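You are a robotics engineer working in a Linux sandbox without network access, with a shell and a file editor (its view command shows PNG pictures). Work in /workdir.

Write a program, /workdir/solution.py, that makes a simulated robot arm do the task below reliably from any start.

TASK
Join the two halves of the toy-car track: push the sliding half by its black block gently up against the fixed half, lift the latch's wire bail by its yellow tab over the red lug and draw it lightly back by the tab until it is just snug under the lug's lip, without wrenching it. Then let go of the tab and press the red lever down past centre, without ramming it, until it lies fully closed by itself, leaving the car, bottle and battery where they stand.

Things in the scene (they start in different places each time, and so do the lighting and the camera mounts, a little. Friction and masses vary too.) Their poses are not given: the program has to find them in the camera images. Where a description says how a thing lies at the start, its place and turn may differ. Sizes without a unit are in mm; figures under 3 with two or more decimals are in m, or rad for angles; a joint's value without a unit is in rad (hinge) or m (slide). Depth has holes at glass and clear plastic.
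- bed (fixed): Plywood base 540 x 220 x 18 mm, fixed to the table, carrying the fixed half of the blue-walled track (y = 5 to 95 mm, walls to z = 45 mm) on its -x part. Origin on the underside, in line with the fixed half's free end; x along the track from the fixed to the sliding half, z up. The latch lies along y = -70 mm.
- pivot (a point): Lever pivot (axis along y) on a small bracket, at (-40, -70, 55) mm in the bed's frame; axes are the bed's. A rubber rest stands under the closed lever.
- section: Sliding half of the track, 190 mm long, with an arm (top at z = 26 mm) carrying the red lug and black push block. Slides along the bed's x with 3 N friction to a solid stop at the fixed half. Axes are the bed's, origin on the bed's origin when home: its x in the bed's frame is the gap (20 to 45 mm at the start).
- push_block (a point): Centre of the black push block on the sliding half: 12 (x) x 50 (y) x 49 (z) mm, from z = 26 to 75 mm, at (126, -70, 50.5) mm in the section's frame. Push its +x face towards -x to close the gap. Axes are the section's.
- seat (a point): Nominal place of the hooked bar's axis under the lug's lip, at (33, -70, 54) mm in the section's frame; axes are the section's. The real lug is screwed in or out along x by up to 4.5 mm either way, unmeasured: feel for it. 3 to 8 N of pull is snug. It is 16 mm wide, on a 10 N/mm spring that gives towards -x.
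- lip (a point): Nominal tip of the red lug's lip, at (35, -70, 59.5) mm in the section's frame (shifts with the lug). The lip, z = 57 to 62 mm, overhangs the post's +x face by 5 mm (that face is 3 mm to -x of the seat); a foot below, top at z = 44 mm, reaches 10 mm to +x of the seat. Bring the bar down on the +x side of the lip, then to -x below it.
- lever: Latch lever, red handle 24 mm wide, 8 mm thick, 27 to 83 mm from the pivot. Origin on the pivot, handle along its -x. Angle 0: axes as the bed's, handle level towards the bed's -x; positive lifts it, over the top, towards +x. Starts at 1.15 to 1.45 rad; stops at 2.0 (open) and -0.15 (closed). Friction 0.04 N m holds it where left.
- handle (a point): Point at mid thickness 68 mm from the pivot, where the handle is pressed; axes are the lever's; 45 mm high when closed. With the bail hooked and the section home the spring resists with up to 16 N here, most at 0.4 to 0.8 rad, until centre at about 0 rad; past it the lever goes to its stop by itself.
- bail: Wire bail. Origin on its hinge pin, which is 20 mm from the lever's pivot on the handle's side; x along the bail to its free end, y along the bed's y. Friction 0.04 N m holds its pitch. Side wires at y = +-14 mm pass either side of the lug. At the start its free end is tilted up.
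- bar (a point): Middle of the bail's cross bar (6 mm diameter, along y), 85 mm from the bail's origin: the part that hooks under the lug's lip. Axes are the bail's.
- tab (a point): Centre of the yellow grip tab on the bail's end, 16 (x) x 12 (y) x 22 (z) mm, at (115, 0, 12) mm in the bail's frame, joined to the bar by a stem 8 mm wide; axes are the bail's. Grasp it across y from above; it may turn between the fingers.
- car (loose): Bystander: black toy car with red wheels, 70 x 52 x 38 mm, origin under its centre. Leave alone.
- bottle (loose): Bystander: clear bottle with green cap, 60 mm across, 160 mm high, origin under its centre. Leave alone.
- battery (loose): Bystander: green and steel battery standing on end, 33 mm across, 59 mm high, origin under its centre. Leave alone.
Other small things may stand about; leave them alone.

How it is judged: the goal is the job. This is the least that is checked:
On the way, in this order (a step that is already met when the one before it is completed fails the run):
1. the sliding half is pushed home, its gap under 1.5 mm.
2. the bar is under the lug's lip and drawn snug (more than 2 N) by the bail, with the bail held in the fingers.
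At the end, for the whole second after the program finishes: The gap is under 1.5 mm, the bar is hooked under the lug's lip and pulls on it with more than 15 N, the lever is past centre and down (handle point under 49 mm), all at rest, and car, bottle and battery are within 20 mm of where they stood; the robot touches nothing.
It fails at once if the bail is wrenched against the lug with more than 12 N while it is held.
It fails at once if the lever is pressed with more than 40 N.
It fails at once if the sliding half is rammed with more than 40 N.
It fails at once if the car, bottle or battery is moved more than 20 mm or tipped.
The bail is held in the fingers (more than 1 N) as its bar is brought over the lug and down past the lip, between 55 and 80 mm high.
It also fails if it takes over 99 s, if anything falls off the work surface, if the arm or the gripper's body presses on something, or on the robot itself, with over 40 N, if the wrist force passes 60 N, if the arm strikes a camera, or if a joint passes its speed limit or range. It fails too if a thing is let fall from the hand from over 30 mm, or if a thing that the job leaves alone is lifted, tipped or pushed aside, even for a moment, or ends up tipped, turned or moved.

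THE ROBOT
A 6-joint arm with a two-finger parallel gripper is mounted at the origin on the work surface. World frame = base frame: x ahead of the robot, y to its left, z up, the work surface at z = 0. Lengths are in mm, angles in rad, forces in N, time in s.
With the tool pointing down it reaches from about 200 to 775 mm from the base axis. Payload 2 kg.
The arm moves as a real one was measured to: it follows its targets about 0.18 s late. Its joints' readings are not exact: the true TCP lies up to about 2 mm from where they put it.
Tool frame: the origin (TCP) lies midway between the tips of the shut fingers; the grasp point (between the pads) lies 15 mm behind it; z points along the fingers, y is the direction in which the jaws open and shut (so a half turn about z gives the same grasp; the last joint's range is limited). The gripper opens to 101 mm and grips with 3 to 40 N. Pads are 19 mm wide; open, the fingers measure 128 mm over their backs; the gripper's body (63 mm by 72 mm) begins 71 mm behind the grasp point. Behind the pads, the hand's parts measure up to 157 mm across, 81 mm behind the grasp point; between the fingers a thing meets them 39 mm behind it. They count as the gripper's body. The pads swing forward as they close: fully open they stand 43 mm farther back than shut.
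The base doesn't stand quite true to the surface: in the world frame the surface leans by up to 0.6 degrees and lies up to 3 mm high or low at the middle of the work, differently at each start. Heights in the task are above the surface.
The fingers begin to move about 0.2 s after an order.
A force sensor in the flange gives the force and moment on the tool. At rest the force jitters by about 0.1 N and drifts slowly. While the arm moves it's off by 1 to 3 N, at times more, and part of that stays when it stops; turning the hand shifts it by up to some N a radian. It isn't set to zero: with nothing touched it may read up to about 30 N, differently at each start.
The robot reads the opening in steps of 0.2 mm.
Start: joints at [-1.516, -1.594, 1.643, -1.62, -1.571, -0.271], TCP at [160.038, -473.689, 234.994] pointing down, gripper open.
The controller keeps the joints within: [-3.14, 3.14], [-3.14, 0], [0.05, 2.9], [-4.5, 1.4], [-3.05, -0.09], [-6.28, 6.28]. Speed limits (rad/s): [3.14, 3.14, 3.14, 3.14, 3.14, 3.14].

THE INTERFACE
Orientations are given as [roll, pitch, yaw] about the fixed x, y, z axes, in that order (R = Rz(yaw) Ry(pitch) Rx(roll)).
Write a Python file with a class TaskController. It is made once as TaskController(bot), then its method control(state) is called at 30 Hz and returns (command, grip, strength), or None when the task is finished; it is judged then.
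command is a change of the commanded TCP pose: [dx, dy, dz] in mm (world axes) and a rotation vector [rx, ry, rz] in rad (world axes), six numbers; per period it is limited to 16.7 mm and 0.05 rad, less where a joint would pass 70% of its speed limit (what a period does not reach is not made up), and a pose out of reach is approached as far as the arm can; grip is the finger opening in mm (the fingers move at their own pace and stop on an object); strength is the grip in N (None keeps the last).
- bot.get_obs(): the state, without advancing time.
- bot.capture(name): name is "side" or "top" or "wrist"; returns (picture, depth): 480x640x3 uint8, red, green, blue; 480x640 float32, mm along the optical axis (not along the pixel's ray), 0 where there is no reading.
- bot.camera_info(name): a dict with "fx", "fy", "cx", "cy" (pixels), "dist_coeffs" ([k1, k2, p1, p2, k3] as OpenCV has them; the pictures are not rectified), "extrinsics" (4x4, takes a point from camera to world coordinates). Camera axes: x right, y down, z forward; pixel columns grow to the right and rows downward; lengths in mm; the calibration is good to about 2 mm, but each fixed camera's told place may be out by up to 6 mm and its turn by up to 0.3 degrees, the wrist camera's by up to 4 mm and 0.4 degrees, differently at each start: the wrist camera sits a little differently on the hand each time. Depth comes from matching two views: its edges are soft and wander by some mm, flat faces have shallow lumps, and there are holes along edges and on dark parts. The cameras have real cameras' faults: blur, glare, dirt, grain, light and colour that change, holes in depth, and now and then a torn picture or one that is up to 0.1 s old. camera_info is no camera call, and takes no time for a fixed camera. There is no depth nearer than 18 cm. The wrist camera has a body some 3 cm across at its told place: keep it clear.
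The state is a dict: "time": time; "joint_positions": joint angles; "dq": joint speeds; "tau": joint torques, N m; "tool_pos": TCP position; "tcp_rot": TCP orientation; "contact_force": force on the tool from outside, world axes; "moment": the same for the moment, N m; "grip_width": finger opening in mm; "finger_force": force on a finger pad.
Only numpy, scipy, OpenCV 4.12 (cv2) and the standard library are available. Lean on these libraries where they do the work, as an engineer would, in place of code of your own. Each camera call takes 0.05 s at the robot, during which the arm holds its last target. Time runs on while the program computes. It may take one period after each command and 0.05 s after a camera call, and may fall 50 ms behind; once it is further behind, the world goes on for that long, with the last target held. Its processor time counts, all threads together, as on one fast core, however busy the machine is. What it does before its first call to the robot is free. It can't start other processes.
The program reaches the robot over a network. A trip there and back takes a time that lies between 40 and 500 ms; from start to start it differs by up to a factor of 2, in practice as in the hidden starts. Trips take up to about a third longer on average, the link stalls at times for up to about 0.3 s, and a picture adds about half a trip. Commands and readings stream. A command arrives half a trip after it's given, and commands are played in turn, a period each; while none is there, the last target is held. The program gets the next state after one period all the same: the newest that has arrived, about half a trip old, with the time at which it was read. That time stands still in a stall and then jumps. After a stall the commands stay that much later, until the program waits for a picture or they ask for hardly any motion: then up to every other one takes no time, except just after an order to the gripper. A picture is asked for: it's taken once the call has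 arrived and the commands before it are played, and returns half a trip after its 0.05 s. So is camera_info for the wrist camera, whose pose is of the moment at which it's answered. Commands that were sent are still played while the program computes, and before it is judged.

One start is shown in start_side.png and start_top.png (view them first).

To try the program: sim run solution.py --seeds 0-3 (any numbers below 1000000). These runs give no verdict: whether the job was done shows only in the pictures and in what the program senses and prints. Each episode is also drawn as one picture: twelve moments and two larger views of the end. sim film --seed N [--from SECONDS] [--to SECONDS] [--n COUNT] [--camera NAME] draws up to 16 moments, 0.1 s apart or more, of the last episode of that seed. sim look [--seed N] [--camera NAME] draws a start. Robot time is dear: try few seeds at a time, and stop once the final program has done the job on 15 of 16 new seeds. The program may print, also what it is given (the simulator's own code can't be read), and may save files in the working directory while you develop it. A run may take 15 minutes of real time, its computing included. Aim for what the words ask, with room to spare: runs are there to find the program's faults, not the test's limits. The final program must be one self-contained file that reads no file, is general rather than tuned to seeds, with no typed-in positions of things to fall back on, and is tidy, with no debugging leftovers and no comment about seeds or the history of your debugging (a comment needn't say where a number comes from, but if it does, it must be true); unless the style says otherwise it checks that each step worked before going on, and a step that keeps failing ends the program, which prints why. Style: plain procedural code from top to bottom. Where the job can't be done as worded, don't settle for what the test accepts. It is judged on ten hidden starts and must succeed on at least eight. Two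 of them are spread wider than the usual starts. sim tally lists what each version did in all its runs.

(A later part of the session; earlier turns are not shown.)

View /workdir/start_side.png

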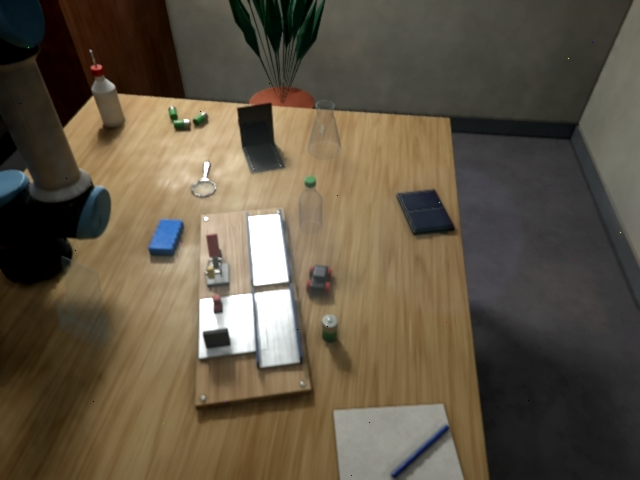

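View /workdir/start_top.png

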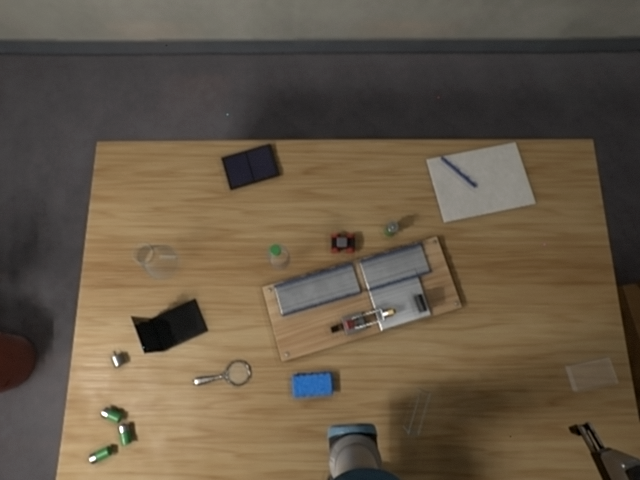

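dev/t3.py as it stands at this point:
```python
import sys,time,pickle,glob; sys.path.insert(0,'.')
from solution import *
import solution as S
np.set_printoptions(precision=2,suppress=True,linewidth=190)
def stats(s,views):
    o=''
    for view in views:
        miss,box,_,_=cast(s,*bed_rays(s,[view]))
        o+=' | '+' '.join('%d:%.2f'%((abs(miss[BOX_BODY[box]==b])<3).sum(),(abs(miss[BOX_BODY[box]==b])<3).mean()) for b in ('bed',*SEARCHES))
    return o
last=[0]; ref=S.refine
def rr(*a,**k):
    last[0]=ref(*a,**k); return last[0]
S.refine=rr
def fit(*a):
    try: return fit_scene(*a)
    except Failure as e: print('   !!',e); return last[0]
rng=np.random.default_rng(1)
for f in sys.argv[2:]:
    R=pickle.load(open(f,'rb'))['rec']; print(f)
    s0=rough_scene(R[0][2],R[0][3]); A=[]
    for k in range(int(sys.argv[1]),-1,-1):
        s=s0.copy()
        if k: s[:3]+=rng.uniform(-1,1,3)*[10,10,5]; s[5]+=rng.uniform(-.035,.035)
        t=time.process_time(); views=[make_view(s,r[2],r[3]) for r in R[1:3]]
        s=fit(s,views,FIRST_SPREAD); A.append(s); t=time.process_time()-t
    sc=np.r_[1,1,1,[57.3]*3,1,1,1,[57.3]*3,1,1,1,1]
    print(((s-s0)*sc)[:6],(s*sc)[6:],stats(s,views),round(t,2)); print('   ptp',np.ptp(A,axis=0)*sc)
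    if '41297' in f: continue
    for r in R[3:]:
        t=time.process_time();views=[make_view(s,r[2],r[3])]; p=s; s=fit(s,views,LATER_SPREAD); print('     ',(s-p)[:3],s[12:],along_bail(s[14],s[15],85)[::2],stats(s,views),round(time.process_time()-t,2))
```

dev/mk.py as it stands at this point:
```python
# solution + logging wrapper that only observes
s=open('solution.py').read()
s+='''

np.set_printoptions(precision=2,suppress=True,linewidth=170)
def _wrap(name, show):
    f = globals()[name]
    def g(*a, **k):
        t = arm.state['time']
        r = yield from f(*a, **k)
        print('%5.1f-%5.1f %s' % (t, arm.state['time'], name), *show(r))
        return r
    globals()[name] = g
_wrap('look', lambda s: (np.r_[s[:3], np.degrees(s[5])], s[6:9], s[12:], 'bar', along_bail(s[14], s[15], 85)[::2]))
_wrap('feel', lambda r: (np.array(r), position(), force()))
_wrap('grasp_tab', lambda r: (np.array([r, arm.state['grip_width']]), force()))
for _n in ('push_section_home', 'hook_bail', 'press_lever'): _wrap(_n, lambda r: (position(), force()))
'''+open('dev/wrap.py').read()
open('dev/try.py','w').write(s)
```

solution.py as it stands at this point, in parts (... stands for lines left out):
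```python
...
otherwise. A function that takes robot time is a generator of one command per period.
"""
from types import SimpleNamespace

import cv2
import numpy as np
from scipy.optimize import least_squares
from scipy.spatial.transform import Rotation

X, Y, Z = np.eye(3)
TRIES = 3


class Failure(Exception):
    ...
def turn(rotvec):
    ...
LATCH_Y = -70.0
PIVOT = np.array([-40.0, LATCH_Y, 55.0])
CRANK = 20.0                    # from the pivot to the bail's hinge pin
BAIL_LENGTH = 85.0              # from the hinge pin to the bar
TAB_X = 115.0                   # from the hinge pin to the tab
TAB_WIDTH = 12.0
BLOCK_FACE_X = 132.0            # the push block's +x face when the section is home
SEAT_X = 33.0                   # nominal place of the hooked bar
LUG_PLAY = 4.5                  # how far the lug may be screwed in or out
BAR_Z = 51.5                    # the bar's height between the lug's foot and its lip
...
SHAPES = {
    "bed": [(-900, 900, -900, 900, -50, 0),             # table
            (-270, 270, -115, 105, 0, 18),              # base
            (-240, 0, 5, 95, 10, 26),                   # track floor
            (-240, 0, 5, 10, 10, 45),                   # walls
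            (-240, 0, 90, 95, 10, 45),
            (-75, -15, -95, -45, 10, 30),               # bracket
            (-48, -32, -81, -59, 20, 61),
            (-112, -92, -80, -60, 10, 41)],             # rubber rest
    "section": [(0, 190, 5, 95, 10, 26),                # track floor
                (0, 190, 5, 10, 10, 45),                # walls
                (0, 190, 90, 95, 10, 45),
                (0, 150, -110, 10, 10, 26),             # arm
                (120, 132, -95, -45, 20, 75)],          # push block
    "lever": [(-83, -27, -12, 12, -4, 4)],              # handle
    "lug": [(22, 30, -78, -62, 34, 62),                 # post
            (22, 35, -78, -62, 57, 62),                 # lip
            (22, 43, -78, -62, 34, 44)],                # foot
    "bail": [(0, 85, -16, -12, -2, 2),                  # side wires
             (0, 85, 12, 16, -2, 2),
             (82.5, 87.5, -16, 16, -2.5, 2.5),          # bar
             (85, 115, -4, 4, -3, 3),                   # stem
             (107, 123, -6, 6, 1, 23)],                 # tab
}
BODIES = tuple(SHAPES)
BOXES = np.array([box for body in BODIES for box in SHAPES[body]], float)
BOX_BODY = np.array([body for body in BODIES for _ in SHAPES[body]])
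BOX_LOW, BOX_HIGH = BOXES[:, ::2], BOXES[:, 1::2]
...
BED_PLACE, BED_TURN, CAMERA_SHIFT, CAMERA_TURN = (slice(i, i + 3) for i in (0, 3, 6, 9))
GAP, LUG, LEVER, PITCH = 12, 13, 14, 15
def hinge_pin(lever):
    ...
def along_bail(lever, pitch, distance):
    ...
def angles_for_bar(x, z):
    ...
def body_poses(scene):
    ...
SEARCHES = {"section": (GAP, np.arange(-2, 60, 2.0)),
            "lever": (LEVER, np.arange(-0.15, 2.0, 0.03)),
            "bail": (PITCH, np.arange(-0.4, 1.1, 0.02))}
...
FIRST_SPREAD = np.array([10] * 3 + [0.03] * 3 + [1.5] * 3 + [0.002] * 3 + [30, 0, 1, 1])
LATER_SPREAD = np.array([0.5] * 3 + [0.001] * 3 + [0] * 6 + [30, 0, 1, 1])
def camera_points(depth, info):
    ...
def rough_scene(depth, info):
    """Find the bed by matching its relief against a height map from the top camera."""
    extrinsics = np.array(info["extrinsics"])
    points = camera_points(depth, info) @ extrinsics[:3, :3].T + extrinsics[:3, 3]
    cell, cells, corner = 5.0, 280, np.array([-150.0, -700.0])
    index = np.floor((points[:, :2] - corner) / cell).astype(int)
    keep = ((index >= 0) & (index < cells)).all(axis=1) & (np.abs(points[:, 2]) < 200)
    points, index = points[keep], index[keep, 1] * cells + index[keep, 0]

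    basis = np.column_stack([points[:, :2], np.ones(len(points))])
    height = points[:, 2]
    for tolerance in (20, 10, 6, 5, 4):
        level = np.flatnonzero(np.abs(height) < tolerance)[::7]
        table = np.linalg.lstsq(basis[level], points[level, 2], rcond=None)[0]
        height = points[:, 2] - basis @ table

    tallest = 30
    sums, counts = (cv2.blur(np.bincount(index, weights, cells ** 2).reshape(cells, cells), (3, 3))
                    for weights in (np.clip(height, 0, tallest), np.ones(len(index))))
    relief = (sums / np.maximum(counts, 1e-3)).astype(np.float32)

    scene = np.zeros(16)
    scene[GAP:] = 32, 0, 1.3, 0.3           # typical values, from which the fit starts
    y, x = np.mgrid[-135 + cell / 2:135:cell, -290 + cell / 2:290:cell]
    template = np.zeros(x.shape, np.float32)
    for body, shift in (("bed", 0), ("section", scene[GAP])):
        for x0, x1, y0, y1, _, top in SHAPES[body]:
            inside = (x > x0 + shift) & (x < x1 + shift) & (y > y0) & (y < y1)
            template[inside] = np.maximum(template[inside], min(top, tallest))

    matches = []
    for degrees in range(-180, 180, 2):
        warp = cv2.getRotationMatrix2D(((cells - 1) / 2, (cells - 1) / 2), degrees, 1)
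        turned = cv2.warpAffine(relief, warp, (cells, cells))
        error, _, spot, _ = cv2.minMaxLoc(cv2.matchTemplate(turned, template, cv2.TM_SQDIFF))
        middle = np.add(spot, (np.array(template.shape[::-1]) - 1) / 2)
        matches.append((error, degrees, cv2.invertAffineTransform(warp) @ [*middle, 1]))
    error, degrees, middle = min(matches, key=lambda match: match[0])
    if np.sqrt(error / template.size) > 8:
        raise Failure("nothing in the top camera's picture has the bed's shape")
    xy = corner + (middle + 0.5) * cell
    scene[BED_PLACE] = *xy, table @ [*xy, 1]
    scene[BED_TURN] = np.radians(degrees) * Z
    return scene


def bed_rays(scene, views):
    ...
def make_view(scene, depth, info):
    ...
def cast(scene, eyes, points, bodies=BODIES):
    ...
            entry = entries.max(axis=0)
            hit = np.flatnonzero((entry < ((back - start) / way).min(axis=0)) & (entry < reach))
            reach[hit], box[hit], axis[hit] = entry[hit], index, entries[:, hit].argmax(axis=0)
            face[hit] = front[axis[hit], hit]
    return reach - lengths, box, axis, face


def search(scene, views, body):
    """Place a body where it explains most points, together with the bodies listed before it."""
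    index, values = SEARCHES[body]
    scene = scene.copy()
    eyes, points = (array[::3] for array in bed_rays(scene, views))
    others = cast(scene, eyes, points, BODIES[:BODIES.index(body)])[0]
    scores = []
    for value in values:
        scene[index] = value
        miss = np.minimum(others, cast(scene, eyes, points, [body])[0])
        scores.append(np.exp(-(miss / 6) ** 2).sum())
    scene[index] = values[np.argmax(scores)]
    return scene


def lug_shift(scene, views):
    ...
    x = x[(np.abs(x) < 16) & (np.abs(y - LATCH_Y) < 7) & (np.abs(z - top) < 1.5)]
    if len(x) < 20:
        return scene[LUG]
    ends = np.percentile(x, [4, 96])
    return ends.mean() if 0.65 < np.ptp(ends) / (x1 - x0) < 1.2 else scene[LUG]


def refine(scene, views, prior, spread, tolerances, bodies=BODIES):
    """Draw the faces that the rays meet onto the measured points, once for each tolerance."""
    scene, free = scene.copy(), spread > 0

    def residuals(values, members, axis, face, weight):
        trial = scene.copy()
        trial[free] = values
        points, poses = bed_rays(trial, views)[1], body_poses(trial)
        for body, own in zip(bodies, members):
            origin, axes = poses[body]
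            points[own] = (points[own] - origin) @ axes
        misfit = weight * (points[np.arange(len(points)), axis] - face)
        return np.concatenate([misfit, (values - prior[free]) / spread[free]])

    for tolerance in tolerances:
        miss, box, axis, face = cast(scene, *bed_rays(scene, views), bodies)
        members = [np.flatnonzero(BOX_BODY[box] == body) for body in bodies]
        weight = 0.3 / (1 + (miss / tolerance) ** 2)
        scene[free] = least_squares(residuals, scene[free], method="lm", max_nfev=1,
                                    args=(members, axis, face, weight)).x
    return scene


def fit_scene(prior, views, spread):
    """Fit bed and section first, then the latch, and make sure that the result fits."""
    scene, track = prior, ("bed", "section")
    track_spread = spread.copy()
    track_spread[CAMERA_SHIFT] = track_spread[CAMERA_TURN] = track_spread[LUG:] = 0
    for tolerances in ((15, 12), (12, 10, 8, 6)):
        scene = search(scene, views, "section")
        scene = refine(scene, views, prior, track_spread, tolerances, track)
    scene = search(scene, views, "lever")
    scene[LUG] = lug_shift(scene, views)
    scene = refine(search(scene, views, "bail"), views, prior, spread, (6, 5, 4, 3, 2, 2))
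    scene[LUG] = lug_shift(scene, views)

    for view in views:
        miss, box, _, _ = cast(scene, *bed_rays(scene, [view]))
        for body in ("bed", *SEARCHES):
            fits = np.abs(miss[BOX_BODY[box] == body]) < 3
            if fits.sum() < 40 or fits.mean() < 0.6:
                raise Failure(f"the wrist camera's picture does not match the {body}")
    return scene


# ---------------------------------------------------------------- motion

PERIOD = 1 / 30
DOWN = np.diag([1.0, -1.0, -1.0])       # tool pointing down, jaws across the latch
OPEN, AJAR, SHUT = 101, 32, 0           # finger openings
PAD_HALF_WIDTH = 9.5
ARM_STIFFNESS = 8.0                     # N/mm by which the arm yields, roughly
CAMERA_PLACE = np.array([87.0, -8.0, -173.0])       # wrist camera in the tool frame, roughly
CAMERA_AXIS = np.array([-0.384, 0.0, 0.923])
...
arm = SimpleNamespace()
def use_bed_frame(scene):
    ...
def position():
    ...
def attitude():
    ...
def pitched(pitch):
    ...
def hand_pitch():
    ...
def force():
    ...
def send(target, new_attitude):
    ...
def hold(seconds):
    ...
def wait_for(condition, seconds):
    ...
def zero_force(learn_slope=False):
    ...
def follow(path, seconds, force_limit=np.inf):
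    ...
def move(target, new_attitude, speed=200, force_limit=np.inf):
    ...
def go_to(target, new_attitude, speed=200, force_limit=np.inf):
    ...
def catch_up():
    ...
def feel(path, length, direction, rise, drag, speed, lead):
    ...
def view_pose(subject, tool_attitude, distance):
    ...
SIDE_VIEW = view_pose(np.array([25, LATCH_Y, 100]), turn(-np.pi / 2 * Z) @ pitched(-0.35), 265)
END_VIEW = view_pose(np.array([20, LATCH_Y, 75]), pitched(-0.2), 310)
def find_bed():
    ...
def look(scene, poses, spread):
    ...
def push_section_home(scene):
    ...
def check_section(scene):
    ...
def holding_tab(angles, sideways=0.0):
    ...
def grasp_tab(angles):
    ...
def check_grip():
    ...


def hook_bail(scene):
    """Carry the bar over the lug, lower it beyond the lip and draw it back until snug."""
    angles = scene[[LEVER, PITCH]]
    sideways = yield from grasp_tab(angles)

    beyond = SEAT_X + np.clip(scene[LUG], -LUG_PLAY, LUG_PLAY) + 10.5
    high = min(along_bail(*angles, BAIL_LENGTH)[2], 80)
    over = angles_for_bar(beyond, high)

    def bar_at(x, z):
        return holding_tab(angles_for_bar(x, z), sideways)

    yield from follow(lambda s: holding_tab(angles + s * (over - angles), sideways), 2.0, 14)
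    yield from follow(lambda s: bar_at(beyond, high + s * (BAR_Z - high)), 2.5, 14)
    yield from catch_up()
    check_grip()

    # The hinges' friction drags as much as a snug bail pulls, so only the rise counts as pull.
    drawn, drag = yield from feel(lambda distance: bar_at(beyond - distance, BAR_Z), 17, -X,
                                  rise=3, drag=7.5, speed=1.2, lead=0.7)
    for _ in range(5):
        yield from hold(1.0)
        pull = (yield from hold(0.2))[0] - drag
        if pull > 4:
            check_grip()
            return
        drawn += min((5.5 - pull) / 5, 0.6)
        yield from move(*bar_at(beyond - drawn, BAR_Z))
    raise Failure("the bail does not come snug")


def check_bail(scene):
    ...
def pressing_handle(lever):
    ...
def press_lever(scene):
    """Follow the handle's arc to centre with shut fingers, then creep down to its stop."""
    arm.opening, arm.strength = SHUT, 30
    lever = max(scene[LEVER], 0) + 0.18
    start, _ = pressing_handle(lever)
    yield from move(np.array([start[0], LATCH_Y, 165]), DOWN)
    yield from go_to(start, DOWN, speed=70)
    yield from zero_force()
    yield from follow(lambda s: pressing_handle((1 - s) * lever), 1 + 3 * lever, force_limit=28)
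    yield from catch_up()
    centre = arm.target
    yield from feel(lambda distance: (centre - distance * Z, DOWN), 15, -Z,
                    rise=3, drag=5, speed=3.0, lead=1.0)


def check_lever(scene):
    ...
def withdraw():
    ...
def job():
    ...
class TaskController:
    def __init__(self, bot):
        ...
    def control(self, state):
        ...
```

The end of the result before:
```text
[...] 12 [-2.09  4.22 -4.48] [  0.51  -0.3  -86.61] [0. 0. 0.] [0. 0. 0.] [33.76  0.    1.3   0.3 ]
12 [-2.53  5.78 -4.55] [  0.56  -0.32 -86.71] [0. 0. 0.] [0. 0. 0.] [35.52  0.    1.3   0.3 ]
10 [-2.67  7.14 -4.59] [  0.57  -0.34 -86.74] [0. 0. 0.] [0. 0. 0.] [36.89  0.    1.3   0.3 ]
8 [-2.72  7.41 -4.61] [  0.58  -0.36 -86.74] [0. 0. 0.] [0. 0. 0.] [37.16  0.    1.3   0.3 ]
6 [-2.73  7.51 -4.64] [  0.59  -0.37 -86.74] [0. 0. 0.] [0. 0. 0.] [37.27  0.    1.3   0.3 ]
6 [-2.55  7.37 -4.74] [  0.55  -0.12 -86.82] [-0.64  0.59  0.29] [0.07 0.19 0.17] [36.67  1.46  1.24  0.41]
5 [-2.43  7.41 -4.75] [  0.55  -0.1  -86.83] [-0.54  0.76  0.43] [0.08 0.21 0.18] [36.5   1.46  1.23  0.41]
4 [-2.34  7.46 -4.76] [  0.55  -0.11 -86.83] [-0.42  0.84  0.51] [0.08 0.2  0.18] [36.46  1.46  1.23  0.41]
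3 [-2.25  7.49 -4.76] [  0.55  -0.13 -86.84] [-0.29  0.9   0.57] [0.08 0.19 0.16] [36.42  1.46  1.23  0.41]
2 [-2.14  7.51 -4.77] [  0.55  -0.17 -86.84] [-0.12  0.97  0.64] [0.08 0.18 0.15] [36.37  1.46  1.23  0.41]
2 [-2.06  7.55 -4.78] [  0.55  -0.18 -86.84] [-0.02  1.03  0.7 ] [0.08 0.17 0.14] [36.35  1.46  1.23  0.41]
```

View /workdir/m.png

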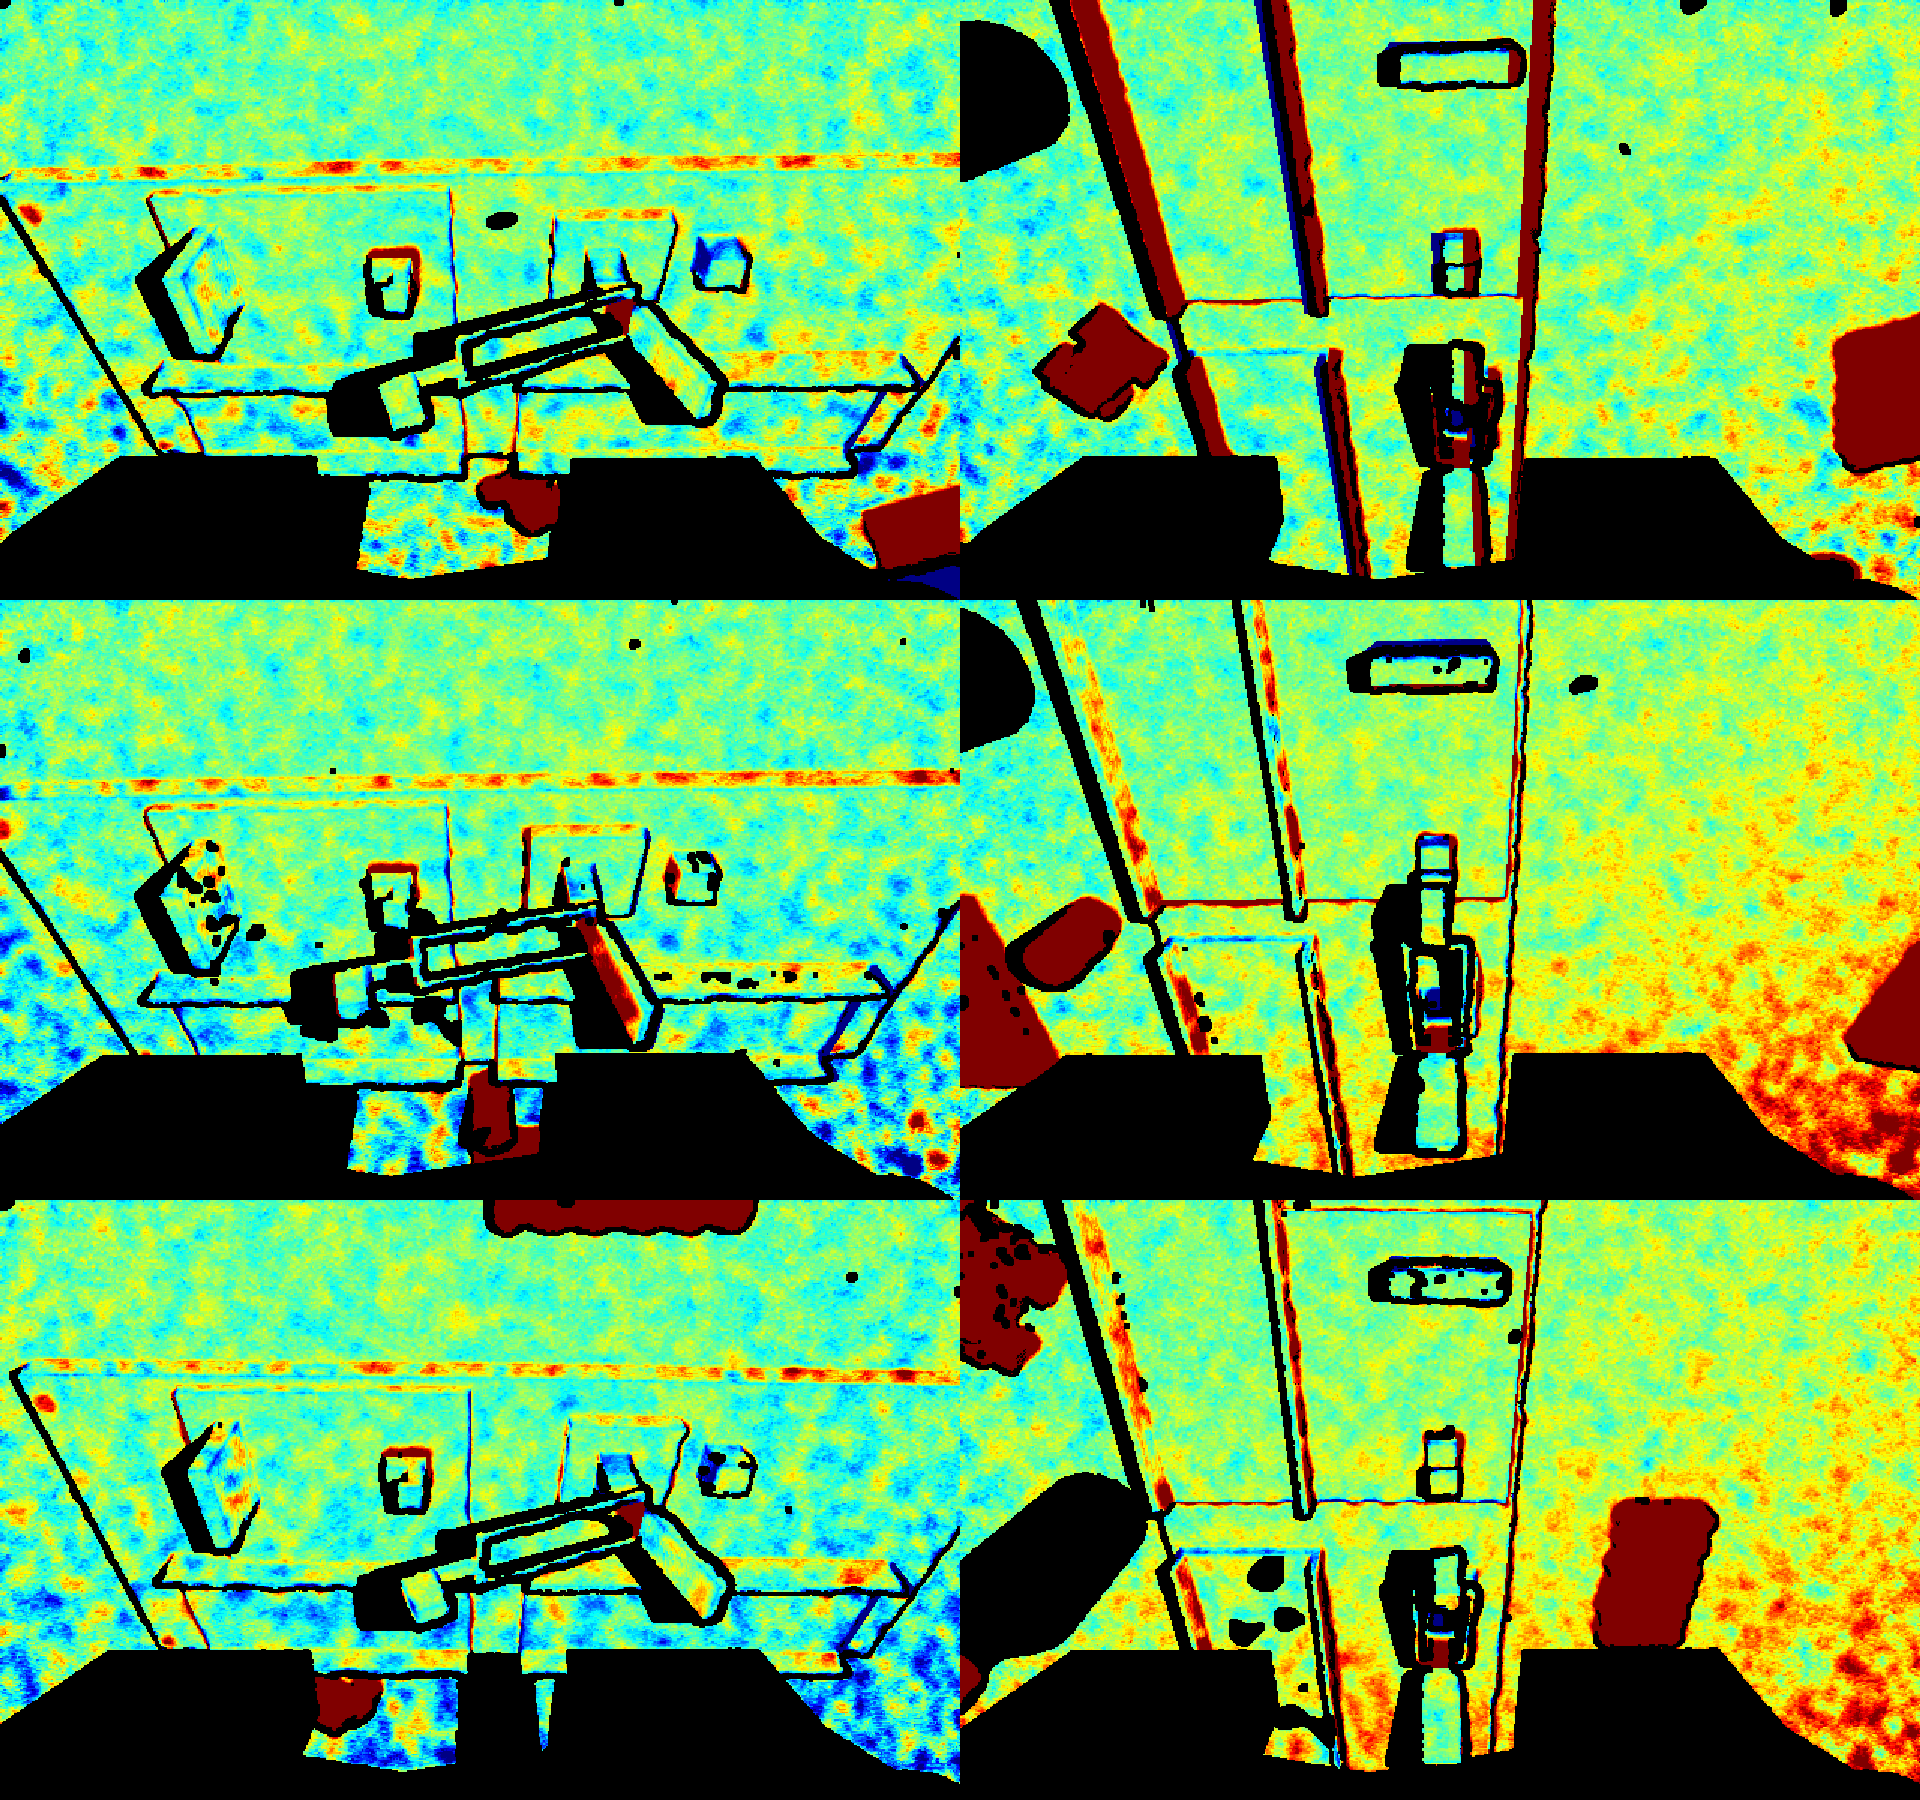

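```bash
cd /workdir; python3 - <<'E'
s=open('solution.py').read()
def rep(a,b):
    global s
    assert s.count(a)==1,a
    s=s.replace(a,b)
rep("from scipy.spatial.transform","from scipy.spatial import cKDTree\nfrom scipy.spatial.transform")
a=s.index('def search('); 
s=s[:a]+'''def nearest_faces(scene, views, bodies=BODIES):
    """For each measured point the nearest face that its view would show: body and corners."""
    eyes, points = bed_rays(scene, views)
    miss, box, axis, face = cast(scene, eyes, points, bodies)
    rays = (points - eyes) / np.linalg.norm(points - eyes, axis=1, keepdims=True)
    hits = points + np.minimum(miss, 1e3)[:, None] * rays
    # With the eye among the coordinates, a point is only paired within its own view.
    nearest = cKDTree(np.hstack([hits, eyes])).query(np.hstack([points, eyes]))[1]
    low, high = BOX_LOW[box], BOX_HIGH[box]
    low[np.arange(len(box)), axis] = high[np.arange(len(box)), axis] = face
    members = {body: np.flatnonzero(BOX_BODY[box[nearest]] == body) for body in bodies}
    return members, low[nearest], high[nearest]


def misfits(scene, views, members, low, high):
    """The distance of each measured point from the face that it is paired with."""
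    points, poses = bed_rays(scene, views)[1], body_poses(scene)
    for body, own in members.items():
        origin, axes = poses[body]
        points[own] = (points[own] - origin) @ axes
    return np.linalg.norm(points - np.clip(points, low, high), axis=1)


'''+s[a:]
a=s.index('def refine('); b=s.index('# ---------------------------------------------------------------- motion')
s=s[:a]+'''def refine(scene, views, prior, spread, tolerances, bodies=BODIES):
    """Draw the model onto the measured points, pairing them anew for each tolerance."""
    scene, free = scene.copy(), spread > 0

    def residuals(values, pairing, weight):
        trial = scene.copy()
        trial[free] = values
        return np.concatenate([weight * misfits(trial, views, *pairing),
                               (values - prior[free]) / spread[free]])

    for tolerance in tolerances:
        pairing = nearest_faces(scene, views, bodies)
        weight = 0.3 / (1 + (misfits(scene, views, *pairing) / tolerance) ** 2)
        scene[free] = least_squares(residuals, scene[free], method="lm", max_nfev=1,
                                    args=(pairing, weight)).x
    return scene


def fit_scene(prior, views, spread):
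    """Fit bed and section first, then the latch, and make sure that the result fits."""
    scene, track = prior, ("bed", "section")
    track_spread = spread * (np.arange(len(spread)) <= GAP)
    for tolerances in ((12, 10, 8), (8, 6, 5, 4)):
        scene = search(scene, views, "section")
        scene = refine(scene, views, prior, track_spread, tolerances, track)
    scene = search(scene, views, "lever")
    scene[LUG] = lug_shift(scene, views)
    scene = refine(search(scene, views, "bail"), views, prior, spread, (4, 3, 2, 2, 1.5, 1.5))
    scene[LUG] = lug_shift(scene, views)

    for view in views:
        members, low, high = nearest_faces(scene, [view])
        fits = misfits(scene, [view], members, low, high) < 1.5
        for body in ("bed", *SEARCHES):
            if fits[members[body]].sum() < max(40, 0.7 * len(members[body])):
                raise Failure(f"the wrist camera's picture does not match the {body}")
    return scene


'''+s[b:]
open('solution.py','w').write(s)
t=open('dev/t3.py').read()
a=t.index("        miss,box"); b=t.index("    return o")
t=t[:a]+'''        m,l,h=nearest_faces(s,[view]); f=misfits(s,[view],m,l,h)<1.5
        o+=' | '+' '.join('%d:%.2f'%(f[m[b]].sum(),f[m[b]].mean()) for b in ('bed',*SEARCHES))
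'''+t[b:]
open('dev/t3.py','w').write(t)
E
ls data/r_*.pkl | OMP_NUM_THREADS=1 xargs -P4 -I{} sh -c 'python3 dev/t3.py 12 {} > {}.txt'; cat data/r_*.txt
```

```text
data/r_41119.pkl
[ 1.86  6.89  3.71 -0.6   0.29  0.95] [-1.4   0.13  0.09  0.16  0.18  0.2  43.31 -2.38  1.35  0.24]  | 1717:0.96 1078:0.97 372:0.90 382:0.85 | 704:0.82 1838:0.95 520:0.88 260:0.92 0.76
   ptp [0.56 0.38 0.2  0.04 0.04 0.06 0.54 0.41 0.35 0.05 0.03 0.02 0.32 0.56 0.   0.  ]
      [-0.22  0.04  0.28] [-0.31 -2.38  1.35  0.24] [38.11 94.82]  | 713:0.85 2056:0.97 636:0.91 316:0.93 0.32
      [-0.19 -0.08  0.08] [-0.5  -2.38  1.34  0.24] [37.97 94.68]  | 811:0.85 1971:0.97 603:0.92 309:0.85 0.31
      [-0.09  0.05 -0.  ] [-0.55 -2.38  1.34  0.24] [38.01 94.73]  | 760:0.85 2047:0.97 618:0.91 284:0.91 0.31
data/r_41202.pkl
[-10.76   3.65  -0.1    0.25   0.49   1.14] [-0.42 -2.56 -2.04  0.01 -0.1  -0.06 37.84 -1.04  1.21  0.41]  | 1656:0.95 1056:0.98 442:0.94 461:0.90 | 667:0.84 1862:0.96 649:0.90 255:0.96 0.76
   ptp [0.21 0.25 0.14 0.03 0.06 0.07 0.24 0.09 0.14 0.03 0.04 0.02 0.39 0.54 0.   0.  ]
      [-0.22 -0.08  0.26] [-0.31 -1.04  1.2   0.41] [ 30.6  107.63]  | 809:0.89 1939:0.98 579:0.91 274:0.94 0.31
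      [-0.06  0.17  0.  ] [-0.17 -0.96  0.98 -0.24] [31.35 51.33]  | 789:0.87 1903:0.97 579:0.90 299:0.84 0.31
      [-0.    0.16 -0.02] [ 0.02 -5.87 -0.15 -0.  ] [25.23 51.73]  | 842:0.83 2045:0.98 299:0.83 331:0.83 0.29
data/r_41297.pkl
[-2.82 -0.35 -9.4   0.16  0.64  0.19] [-1.51  1.53  0.8   0.01  0.03  0.06 32.05  1.44  1.16  0.43]  | 1571:0.95 964:0.97 588:0.92 527:0.90 | 679:0.82 1767:0.95 743:0.90 338:0.93 0.79
   ptp [0.2  0.21 0.19 0.03 0.05 0.1  0.23 0.15 0.15 0.03 0.04 0.02 0.37 0.36 0.   0.  ]
data/r_41310.pkl
[ -0.24 -10.03   2.46  -0.36   0.47   0.75] [ 1.97 -1.42 -0.88  0.06  0.17  0.1  26.06 -2.38  1.38  0.25]  | 1764:0.96 993:0.97 402:0.94 421:0.86 | 717:0.82 1704:0.96 622:0.89 346:0.90 0.75
   ptp [0.23 0.33 0.2  0.04 0.04 0.07 0.43 0.39 0.32 0.06 0.03 0.02 0.36 0.73 0.   0.  ]
      [-0.37  0.19  0.34] [ 0.27 -2.38  1.38  0.25] [38.61 95.33]  | 808:0.87 1953:0.98 665:0.93 322:0.93 0.31
      [-0.13 -0.01  0.09] [ 0.07 -1.37  1.35 -0.29] [37.22 50.56]  | 815:0.89 1884:0.98 574:0.88 313:0.81 0.3
      [ 0.01 -0.05  0.07] [ 0.36 -1.37  0.87 -0.22] [30.05 51.67]  | 854:0.88 1844:0.98 569:0.90 311:0.78 0.3
      [-0.07  0.39 -0.02] [ 0.43 -5.71 -0.16  0.  ] [25.24 52.05]  | 848:0.84 2030:0.98 300:0.84 369:0.84 0.29
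data/r_41487.pkl
[-2.45  7.31 -4.77  0.54 -0.17 -0.82] [-0.34  0.72  0.42  0.08  0.17  0.15 36.37  1.67  1.23  0.41]  | 1510:0.96 1093:0.97 545:0.92 497:0.90 | 649:0.80 1775:0.97 696:0.91 321:0.95 0.74
   ptp [0.13 0.32 0.14 0.04 0.04 0.07 0.25 0.28 0.24 0.05 0.04 0.02 0.25 0.49 0.   0.  ]
      [-0.27  0.04  0.31] [-0.56  1.67  1.23  0.41] [ 31.14 107.94]  | 780:0.89 1782:0.98 671:0.92 319:0.94 0.3
      [-0.12 -0.33  0.04] [-1.12  2.59  1.16 -0.27] [33.87 50.62]  | 751:0.88 1875:0.98 642:0.92 328:0.85 0.31
      [-0.13  0.55  0.01] [-0.15 -5.5  -0.16 -0.  ] [25.24 51.75]  | 820:0.83 1982:0.98 343:0.84 370:0.83 0.32
data/r_42051.pkl
[-6.95  3.57  0.55  0.08  0.35  0.43] [-1.74 -0.78 -0.75  0.1   0.26  0.26 33.76 -1.19  1.28  0.37]  | 1663:0.96 1086:0.97 426:0.92 445:0.88 | 647:0.81 1824:0.96 626:0.88 286:0.92 0.71
   ptp [0.27 0.34 0.19 0.04 0.05 0.08 0.14 0.17 0.23 0.04 0.03 0.02 0.32 0.43 0.   0.  ]
      [-0.19  0.25  0.3 ] [-0.17 -1.19  1.28  0.37] [ 33.55 104.74]  | 781:0.86 1912:0.98 606:0.89 279:0.92 0.3
      [-0.09  0.2   0.01] [-0.04 -1.38  0.91 -0.22] [30.64 51.99]  | 835:0.86 1876:0.97 563:0.91 240:0.73 0.31
      [-0.08 -0.08  0.09] [-0.34 -4.92 -0.14  0.  ] [25.21 52.53]  | 849:0.83 2072:0.98 332:0.94 289:0.80 0.33
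data/r_44874.pkl
[-3.89  5.33  3.24 -0.34  0.5  -0.4 ] [-1.48  0.97  0.74  0.1   0.15  0.16 24.98  3.87  1.28  0.3 ]  | 1678:0.95 1064:0.98 452:0.90 409:0.94 | 658:0.80 1809:0.97 618:0.90 292:0.90 0.72
   ptp [0.17 0.44 0.14 0.04 0.04 0.07 0.17 0.15 0.21 0.03 0.04 0.02 0.43 0.87 0.01 0.  ]
      [-0.31 -0.08  0.33] [-0.94  3.87  1.28  0.31] [35.22 99.81]  | 767:0.85 1931:0.97 586:0.89 306:0.92 0.31
      [-0.2   0.12  0.04] [-0.8   3.85  1.25 -0.27] [35.58 51.44]  | 777:0.85 1889:0.98 558:0.89 289:0.72 0.31
      [0.04 0.35 0.02] [-0.5  -4.1  -0.16  0.02] [25.23 53.75]  | 860:0.83 2030:0.98 317:0.86 325:0.86 0.31
```

```bash
cd /workdir; sed -i 's/members, low, high) < 1.5/members, low, high) < 2/; s/max(40, 0.7 \* len/max(40, 0.6 * len/; s/DOWN), 15, -Z,/DOWN), 17, -Z,/' solution.py; python3 dev/mk.py; sim run dev/try.py --seeds 4,5,7,8,9
```

```text
seed 4: ran (59.24 s, 1.74 s of it while the program computed)
  peaks (forces smoothed over 0.04 s; joint_speed as a share of its limit): {'wrist_N': 10.49, 'joint_speed': 0.6}
  printed:
      0.0-  7.9 look [ 604.2   153.13   -0.21 -105.05] [-1.4   0.13  0.09] [43.31 -2.38  1.35  0.24] bar [38.08 94.97]
     14.4- 17.6 feel [6.4  3.81] [141.95 -69.87  55.06] [7.12 0.06 1.  ]
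      7.9- 17.9 push_section_home [141.87 -69.86  55.07] [10.28 -0.73  1.9 ]
     19.1- 20.4 look [ 604.06  153.33    0.07 -105.05] [-1.4   0.13  0.09] [-0.1  -2.38  1.35  0.24] bar [38.12 94.58]
     20.4- 24.9 grasp_tab [ 0.   11.36] [-0.09 -0.2   0.15]
     29.7- 41.1 feel [13.65  2.12] [ 57.94 -69.81  45.86] [ 5.34 -0.37  2.31]
     20.4- 42.3 hook_bail [ 57.7  -69.82  46.1 ] [ 7.19 -0.04  2.48]
     44.0- 45.1 look [ 603.86  153.3     0.12 -105.05] [-1.4   0.13  0.09] [-0.13 -1.99  0.81 -0.2 ] bar [29.47 52.64]
     52.0- 54.4 feel [7.11 0.06] [-104.51  -69.91   52.9 ] [ 0.75 -1.16  4.35]
     45.1- 54.4 press_lever [-104.51  -69.91   52.9 ] [ 0.75 -1.16  4.35]
     55.6- 57.3 look [ 603.85  153.28    0.17 -105.05] [-1.4   0.13  0.09] [-0.29 -5.75 -0.16  0.02] bar [25.24 53.24]
    The track is joined and the latch is closed.
    /workdir/data/r_41119.pkl
seed 5: ran (60.87 s, 1.77 s of it while the program computed)
  peaks (forces smoothed over 0.04 s; joint_speed as a share of its limit): {'wrist_N': 11.47, 'joint_speed': 0.62}
  printed:
      0.0-  7.9 look [527.67 184.16  -3.45 -97.81] [-1.51  1.53  0.8 ] [32.05  1.44  1.16  0.43] bar [ 29.34 108.57]
     13.9- 17.5 feel [7.13 3.36] [141.16 -70.01  55.02] [ 6.81 -1.39  0.05]
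      7.9- 17.8 push_section_home [141.06 -70.01  55.03] [ 9.88 -1.86  0.24]
     19.0- 20.2 look [527.42 184.58  -3.26 -97.82] [-1.51  1.53  0.8 ] [-0.79  1.44  1.16  0.43] bar [ 29.37 108.57]
     20.2- 25.0 grasp_tab [ 0.   11.36] [ 0.34 -0.33  0.29]
     29.8- 41.8 feel [14.19  2.13] [ 60.91 -69.76  44.55] [5.14 0.56 2.3 ]
     20.2- 43.0 hook_bail [ 60.71 -69.76  44.62] [6.44 0.23 2.01]
     44.8- 45.8 look [527.33 184.59  -3.19 -97.81] [-1.51  1.53  0.8 ] [-0.93  2.83  1.13 -0.25] bar [33.82 51.84]
     53.5- 56.2 feel [7.01 0.22] [-104.51  -69.92   53.04] [ 1.56 -1.38  4.51]
     45.8- 56.2 press_lever [-104.51  -69.92   53.04] [ 1.56 -1.38  4.51]
     57.4- 59.0 look [527.4  184.89  -3.23 -97.81] [-1.51  1.53  0.8 ] [-0.65 -3.96 -0.15  0.01] bar [25.22 52.62]
    The track is joined and the latch is closed.
    /workdir/data/r_41297.pkl
seed 7: ran (61.98 s, 1.69 s of it while the program computed)
  peaks (forces smoothed over 0.04 s; joint_speed as a share of its limit): {'wrist_N': 12.02, 'joint_speed': 0.58}
  printed:
      0.0-  7.4 look [577.56  44.44   1.83 -99.61] [-0.16  0.46  0.35] [34.87  5.03  1.22  0.42] bar [ 30.81 108.07]
     13.8- 17.2 feel [6.8  3.73] [141.61 -69.92  55.01] [ 7.61  2.04 -3.37]
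      7.4- 17.5 push_section_home [141.51 -69.92  55.02] [10.77  2.23 -4.23]
     18.7- 20.0 look [577.34  44.78   2.07 -99.62] [-0.16  0.46  0.35] [-0.92  5.99  1.22  0.42] bar [ 30.82 108.11]
     20.0- 25.9 grasp_tab [ 0.33 11.2 ] [0.34 1.05 0.63]
     30.7- 40.4 feel [11.6   4.51] [ 66.54 -69.39  43.5 ] [7.85 0.89 0.54]
     20.0- 41.6 hook_bail [ 66.32 -69.37  43.55] [8.81 0.74 0.46]
     43.4- 44.6 look [577.21  44.66   2.1  -99.61] [-0.16  0.46  0.35] [-0.91  5.57  1.31 -0.27] bar [36.94 52.02]
     52.9- 57.1 feel [11.61  0.21] [-104.5   -69.9    48.23] [ 0.21 -1.45  5.53]
     44.6- 57.1 press_lever [-104.5   -69.9    48.23] [ 0.21 -1.45  5.53]
     58.4- 60.0 look [577.31  45.1    2.15 -99.62] [-0.16  0.46  0.35] [-0.58 -3.29 -0.15  0.02] bar [25.22 53.38]
    The track is joined and the latch is closed.
    /workdir/data/r_39384.pkl
seed 8: ran (59.73 s, 1.76 s of it while the program computed)
  peaks (forces smoothed over 0.04 s; joint_speed as a share of its limit): {'wrist_N': 13.23, 'joint_speed': 0.48}
  printed:
      0.0-  6.8 look [503.7    3.74   1.5  -79.28] [ 0.94 -0.51 -0.37] [34.85  1.14  1.34  0.21] bar [38.53 92.52]
     12.9- 15.7 feel [5.67 4.2 ] [142.45 -70.04  55.01] [ 7.6   2.15 -5.5 ]
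      6.8- 16.0 push_section_home [142.36 -70.06  55.03] [10.68  2.95 -7.84]
     17.2- 18.4 look [503.39   3.67   1.7  -79.28] [ 0.94 -0.51 -0.37] [-0.34  1.14  1.34  0.22] bar [38.42 92.75]
     18.4- 22.9 grasp_tab [ 0.  11.2] [-0.01  0.45  0.34]
     27.9- 37.6 feel [11.68  3.96] [ 63.17 -69.79  44.17] [ 7.09 -0.08  0.39]
     18.4- 40.4 hook_bail [ 62.84 -69.74  44.39] [ 8.59 -0.39  0.56]
     42.1- 43.1 look [503.2    3.43   1.78 -79.27] [ 0.94 -0.51 -0.37] [-0.77  1.44  1.1  -0.26] bar [33.15 51.35]
     50.8- 54.9 feel [12.04 -0.11] [-104.47  -69.93   47.95] [-0.62 -1.12  4.44]
     43.1- 54.9 press_lever [-104.47  -69.93   47.95] [-0.62 -1.12  4.44]
     56.2- 57.9 look [503.09   3.9    1.73 -79.28] [ 0.94 -0.51 -0.37] [-0.42 -4.99 -0.16  0.01] bar [25.24 52.36]
    The track is joined and the latch is closed.
    /workdir/data/r_43906.pkl
seed 9: ran (60.07 s, 1.68 s of it while the program computed)
  peaks (forces smoothed over 0.04 s; joint_speed as a share of its limit): {'wrist_N': 13.29, 'joint_speed': 0.46}
  printed:
      0.0-  7.2 look [648.8   20.82  -0.23 -79.56] [-1.52  0.11 -0.04] [37.91 -1.62  1.36  0.25] bar [38.33 95.36]
     13.4- 16.4 feel [6.   3.82] [142.4  -69.97  55.  ] [ 7.14  2.5  -4.5 ]
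      7.2- 16.8 push_section_home [142.32 -69.98  55.01] [10.21  2.83 -5.94]
     17.9- 19.2 look [648.57  20.89   0.05 -79.56] [-1.52  0.11 -0.04] [-0.25 -1.62  1.37  0.25] bar [38.35 95.43]
     19.2- 23.7 grasp_tab [ 0.  11.2] [ 0.05 -0.19  0.02]
     28.7- 39.1 feel [12.16  2.76] [ 60.06 -69.91  45.12] [ 5.78 -0.17  0.64]
     19.2- 41.9 hook_bail [ 59.79 -69.88  45.39] [7.85 0.18 0.32]
     43.6- 44.7 look [648.39  20.99   0.05 -79.56] [-1.52  0.11 -0.04] [-0.29 -1.43  0.9  -0.22] bar [30.47 52.06]
     51.8- 55.4 feel [10.9   0.17] [-104.47  -69.92   49.12] [ 0.09 -1.05  3.76]
     44.7- 55.4 press_lever [-104.47  -69.92   49.12] [ 0.09 -1.05  3.76]
     56.6- 58.2 look [648.28  21.5    0.01 -79.56] [-1.52  0.11 -0.04] [ 0.36 -5.64 -0.15  0.01] bar [25.22 52.63]
    The track is joined and the latch is closed.
    /workdir/data/r_42155.pkl
seed 4 drawn, picture: /workdir/pics/film_16_4.png
seed 5 drawn, picture: /workdir/pics/film_16_5.png
seed 7 drawn, picture: /workdir/pics/film_16_7.png
seed 8 drawn, picture: /workdir/pics/film_16_8.png
seed 9 drawn, picture: /workdir/pics/film_16_9.png
5 run
```

```bash
cd /workdir; python3 - <<'E'
s=open('solution.py').read()
def rep(a,b):
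    global s
    assert s.count(a)==1,a
    s=s.replace(a,b)
rep('''    scene[GAP:] = 32, 0, 1.3, 0.3           # typical values, from which the fit starts
''','''    scene[GAP] = 32                         # mid-range, for the template; measured later
    scene[LUG] = LUG_PLAY                   # until it is seen, keep clear of any lug
''')
rep("-LUG_PLAY, LUG_PLAY) + 10.5","-LUG_PLAY, LUG_PLAY) + 11")
rep('''        return holding_tab(angles_for_bar(x, z), sideways)
''','''        # Further back than any seat the linkage nears its dead centre: go straight on there.
        limited = max(x, SEAT_X - 3)
        target, tool_attitude = holding_tab(angles_for_bar(limited, z), sideways)
        return target + (x - limited) * X, tool_attitude
''')
rep('''    drawn, drag = yield from feel(lambda distance: bar_at(beyond - distance, BAR_Z), 17, -X,
''','''    length = beyond - (SEAT_X - LUG_PLAY) + 7
    drawn, drag = yield from feel(lambda distance: bar_at(beyond - distance, BAR_Z), length, -X,
''')
rep("if pull > 4:","if pull > 4.5:")
rep("min((5.5 - pull) / 5, 0.6)","min((5.8 - pull) / 5, 0.6)")
open('solution.py','w').write(s)
E
cat > dev/t6.py <<'E'
import sys,pickle; sys.path.insert(0,'.')
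import solution as S
from solution import *
def info(scene,views):
    x,y,z=bed_rays(scene,views)[1].T; x=x-scene[GAP]-28.5
    x=x[(abs(x)<16)&(abs(y+70)<7)&(abs(z-62)<1.5)]
    if len(x)<3: return '%d'%len(x)
    e=np.percentile(x,[4,96]); return 'n%d w%.2f c%.1f'%(len(x),np.ptp(e)/13,e.mean())
for f in sys.argv[1:]:
    R=pickle.load(open(f,'rb'))['rec']; s=rough_scene(R[0][2],R[0][3])
    v=[make_view(s,r[2],r[3]) for r in R[1:3]]; s=fit_scene(s,v,FIRST_SPREAD); o=[info(s,v)]
    for r in R[3:]:
        v=[make_view(s,r[2],r[3])]; s=fit_scene(s,v,LATER_SPREAD); o.append(info(s,v)+' (bar %.1f)'%(along_bail(s[14],s[15],85)[0]-33))
    print(f,' | '.join(o))
E
ls data/r_*.pkl | OMP_NUM_THREADS=1 xargs -P4 -n1 python3 dev/t6.py
python3 dev/mk.py; cat dev/try.py > dev/slow.py; cat >> dev/slow.py <<'E'
_TC2 = TaskController
class TaskController(_TC2):
    q = []
    def control(s, st):
        s.q.append(st)
        return _TC2.control(s, s.q[max(0, len(s.q) - 15)])
E
sim run dev/slow.py --seeds 4
```

```text
data/r_41119.pkl n154 w0.78 c-2.4 | 0 (bar 5.1) | n61 w0.76 c-2.0 (bar -3.5) | n95 w0.83 c-5.7 (bar -7.8)
data/r_41297.pkl n177 w0.80 c1.4 | n75 w0.63 c3.6 (bar -3.6) | n77 w0.74 c2.8 (bar 0.8) | n97 w0.71 c-4.0 (bar -7.8)
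data/r_41202.pkl n158 w0.79 c-1.0 | n40 w0.36 c2.2 (bar -2.4) | n72 w0.72 c-1.0 (bar -1.7) | n101 w0.87 c-5.9 (bar -7.8)
data/r_39384.pkl n157 w0.85 c5.0 | n61 w0.71 c6.0 (bar -2.2) | n70 w0.73 c5.6 (bar 3.9) | n86 w0.80 c-3.3 (bar -7.8)
data/r_41487.pkl n178 w0.86 c1.7 | n52 w0.42 c4.5 (bar -1.9) | n69 w0.68 c2.6 (bar 0.9) | n102 w0.78 c-5.5 (bar -7.8)
data/r_42051.pkl n131 w0.74 c-1.2 | 0 (bar 0.5) | n81 w0.79 c-1.4 (bar -2.4) | n109 w0.73 c-4.9 (bar -7.8)
data/r_42155.pkl n149 w0.81 c-1.6 | 0 (bar 5.3) | n80 w0.76 c-1.4 (bar -2.5) | n97 w0.85 c-5.6 (bar -7.8)
data/r_41310.pkl n100 w0.81 c-2.4 | 0 (bar 5.6) | n61 w0.75 c-1.4 (bar 4.2) | n66 w0.63 c-2.1 (bar -3.0) | n76 w0.75 c-5.7 (bar -7.8)
data/r_43906.pkl n160 w0.79 c1.1 | 0 (bar 5.4) | n74 w0.77 c1.4 (bar 0.2) | n106 w0.75 c-5.0 (bar -7.8)
data/r_44874.pkl n149 w0.75 c3.9 | 0 (bar 2.2) | n74 w0.79 c3.9 (bar 2.6) | n98 w0.74 c-4.1 (bar -7.8)
seed 4: ran (76.39 s, 1.74 s of it while the program computed)
  peaks (forces smoothed over 0.04 s; joint_speed as a share of its limit): {'wrist_N': 11.35, 'joint_speed': 0.6}
  printed:
      0.0-  8.3 look [ 604.08  152.87   -0.26 -105.08] [-1.33  0.09  0.06] [43.08 -1.89  1.34  0.24] bar [37.97 94.95]
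     15.8- 20.9 feel [6.72 3.83] [141.72 -69.88  55.06] [ 6.94 -0.37  1.6 ]
      8.3- 21.2 push_section_home [141.65 -69.88  55.06] [ 9.89 -1.47  2.49]
     22.4- 24.0 look [ 603.65  152.82    0.04 -105.08] [-1.33  0.09  0.06] [-0.52 -1.89  1.34  0.24] bar [37.93 94.78]
     24.0- 30.4 grasp_tab [ 0.   11.36] [ 0.1   0.74 -0.37]
     35.9- 51.8 feel [14.93  2.2 ] [ 57.42 -69.7   44.85] [ 5.25  1.54 -0.66]
     24.0- 54.5 hook_bail [ 57.09 -69.67  44.81] [ 7.67  0.87 -0.18]
     56.8- 58.4 look [ 603.64  152.79    0.11 -105.07] [-1.33  0.09  0.06] [-0.55 -2.26  0.84 -0.22] bar [29.64 51.65]
     66.3- 70.7 feel [7.06 0.82] [-104.52  -69.93   53.04] [ 1.34 -0.53  4.83]
     58.4- 70.7 press_lever [-104.52  -69.93   53.04] [ 1.34 -0.53  4.83]
     71.8- 74.0 look [ 603.59  153.      0.09 -105.07] [-1.33  0.09  0.06] [-0.54 -5.49 -0.16  0.02] bar [25.25 53.29]
    The track is joined and the latch is closed.
    /workdir/data/r_41119.pkl
seed 4 drawn, picture: /workdir/pics/film_17_4.png
1 run
```

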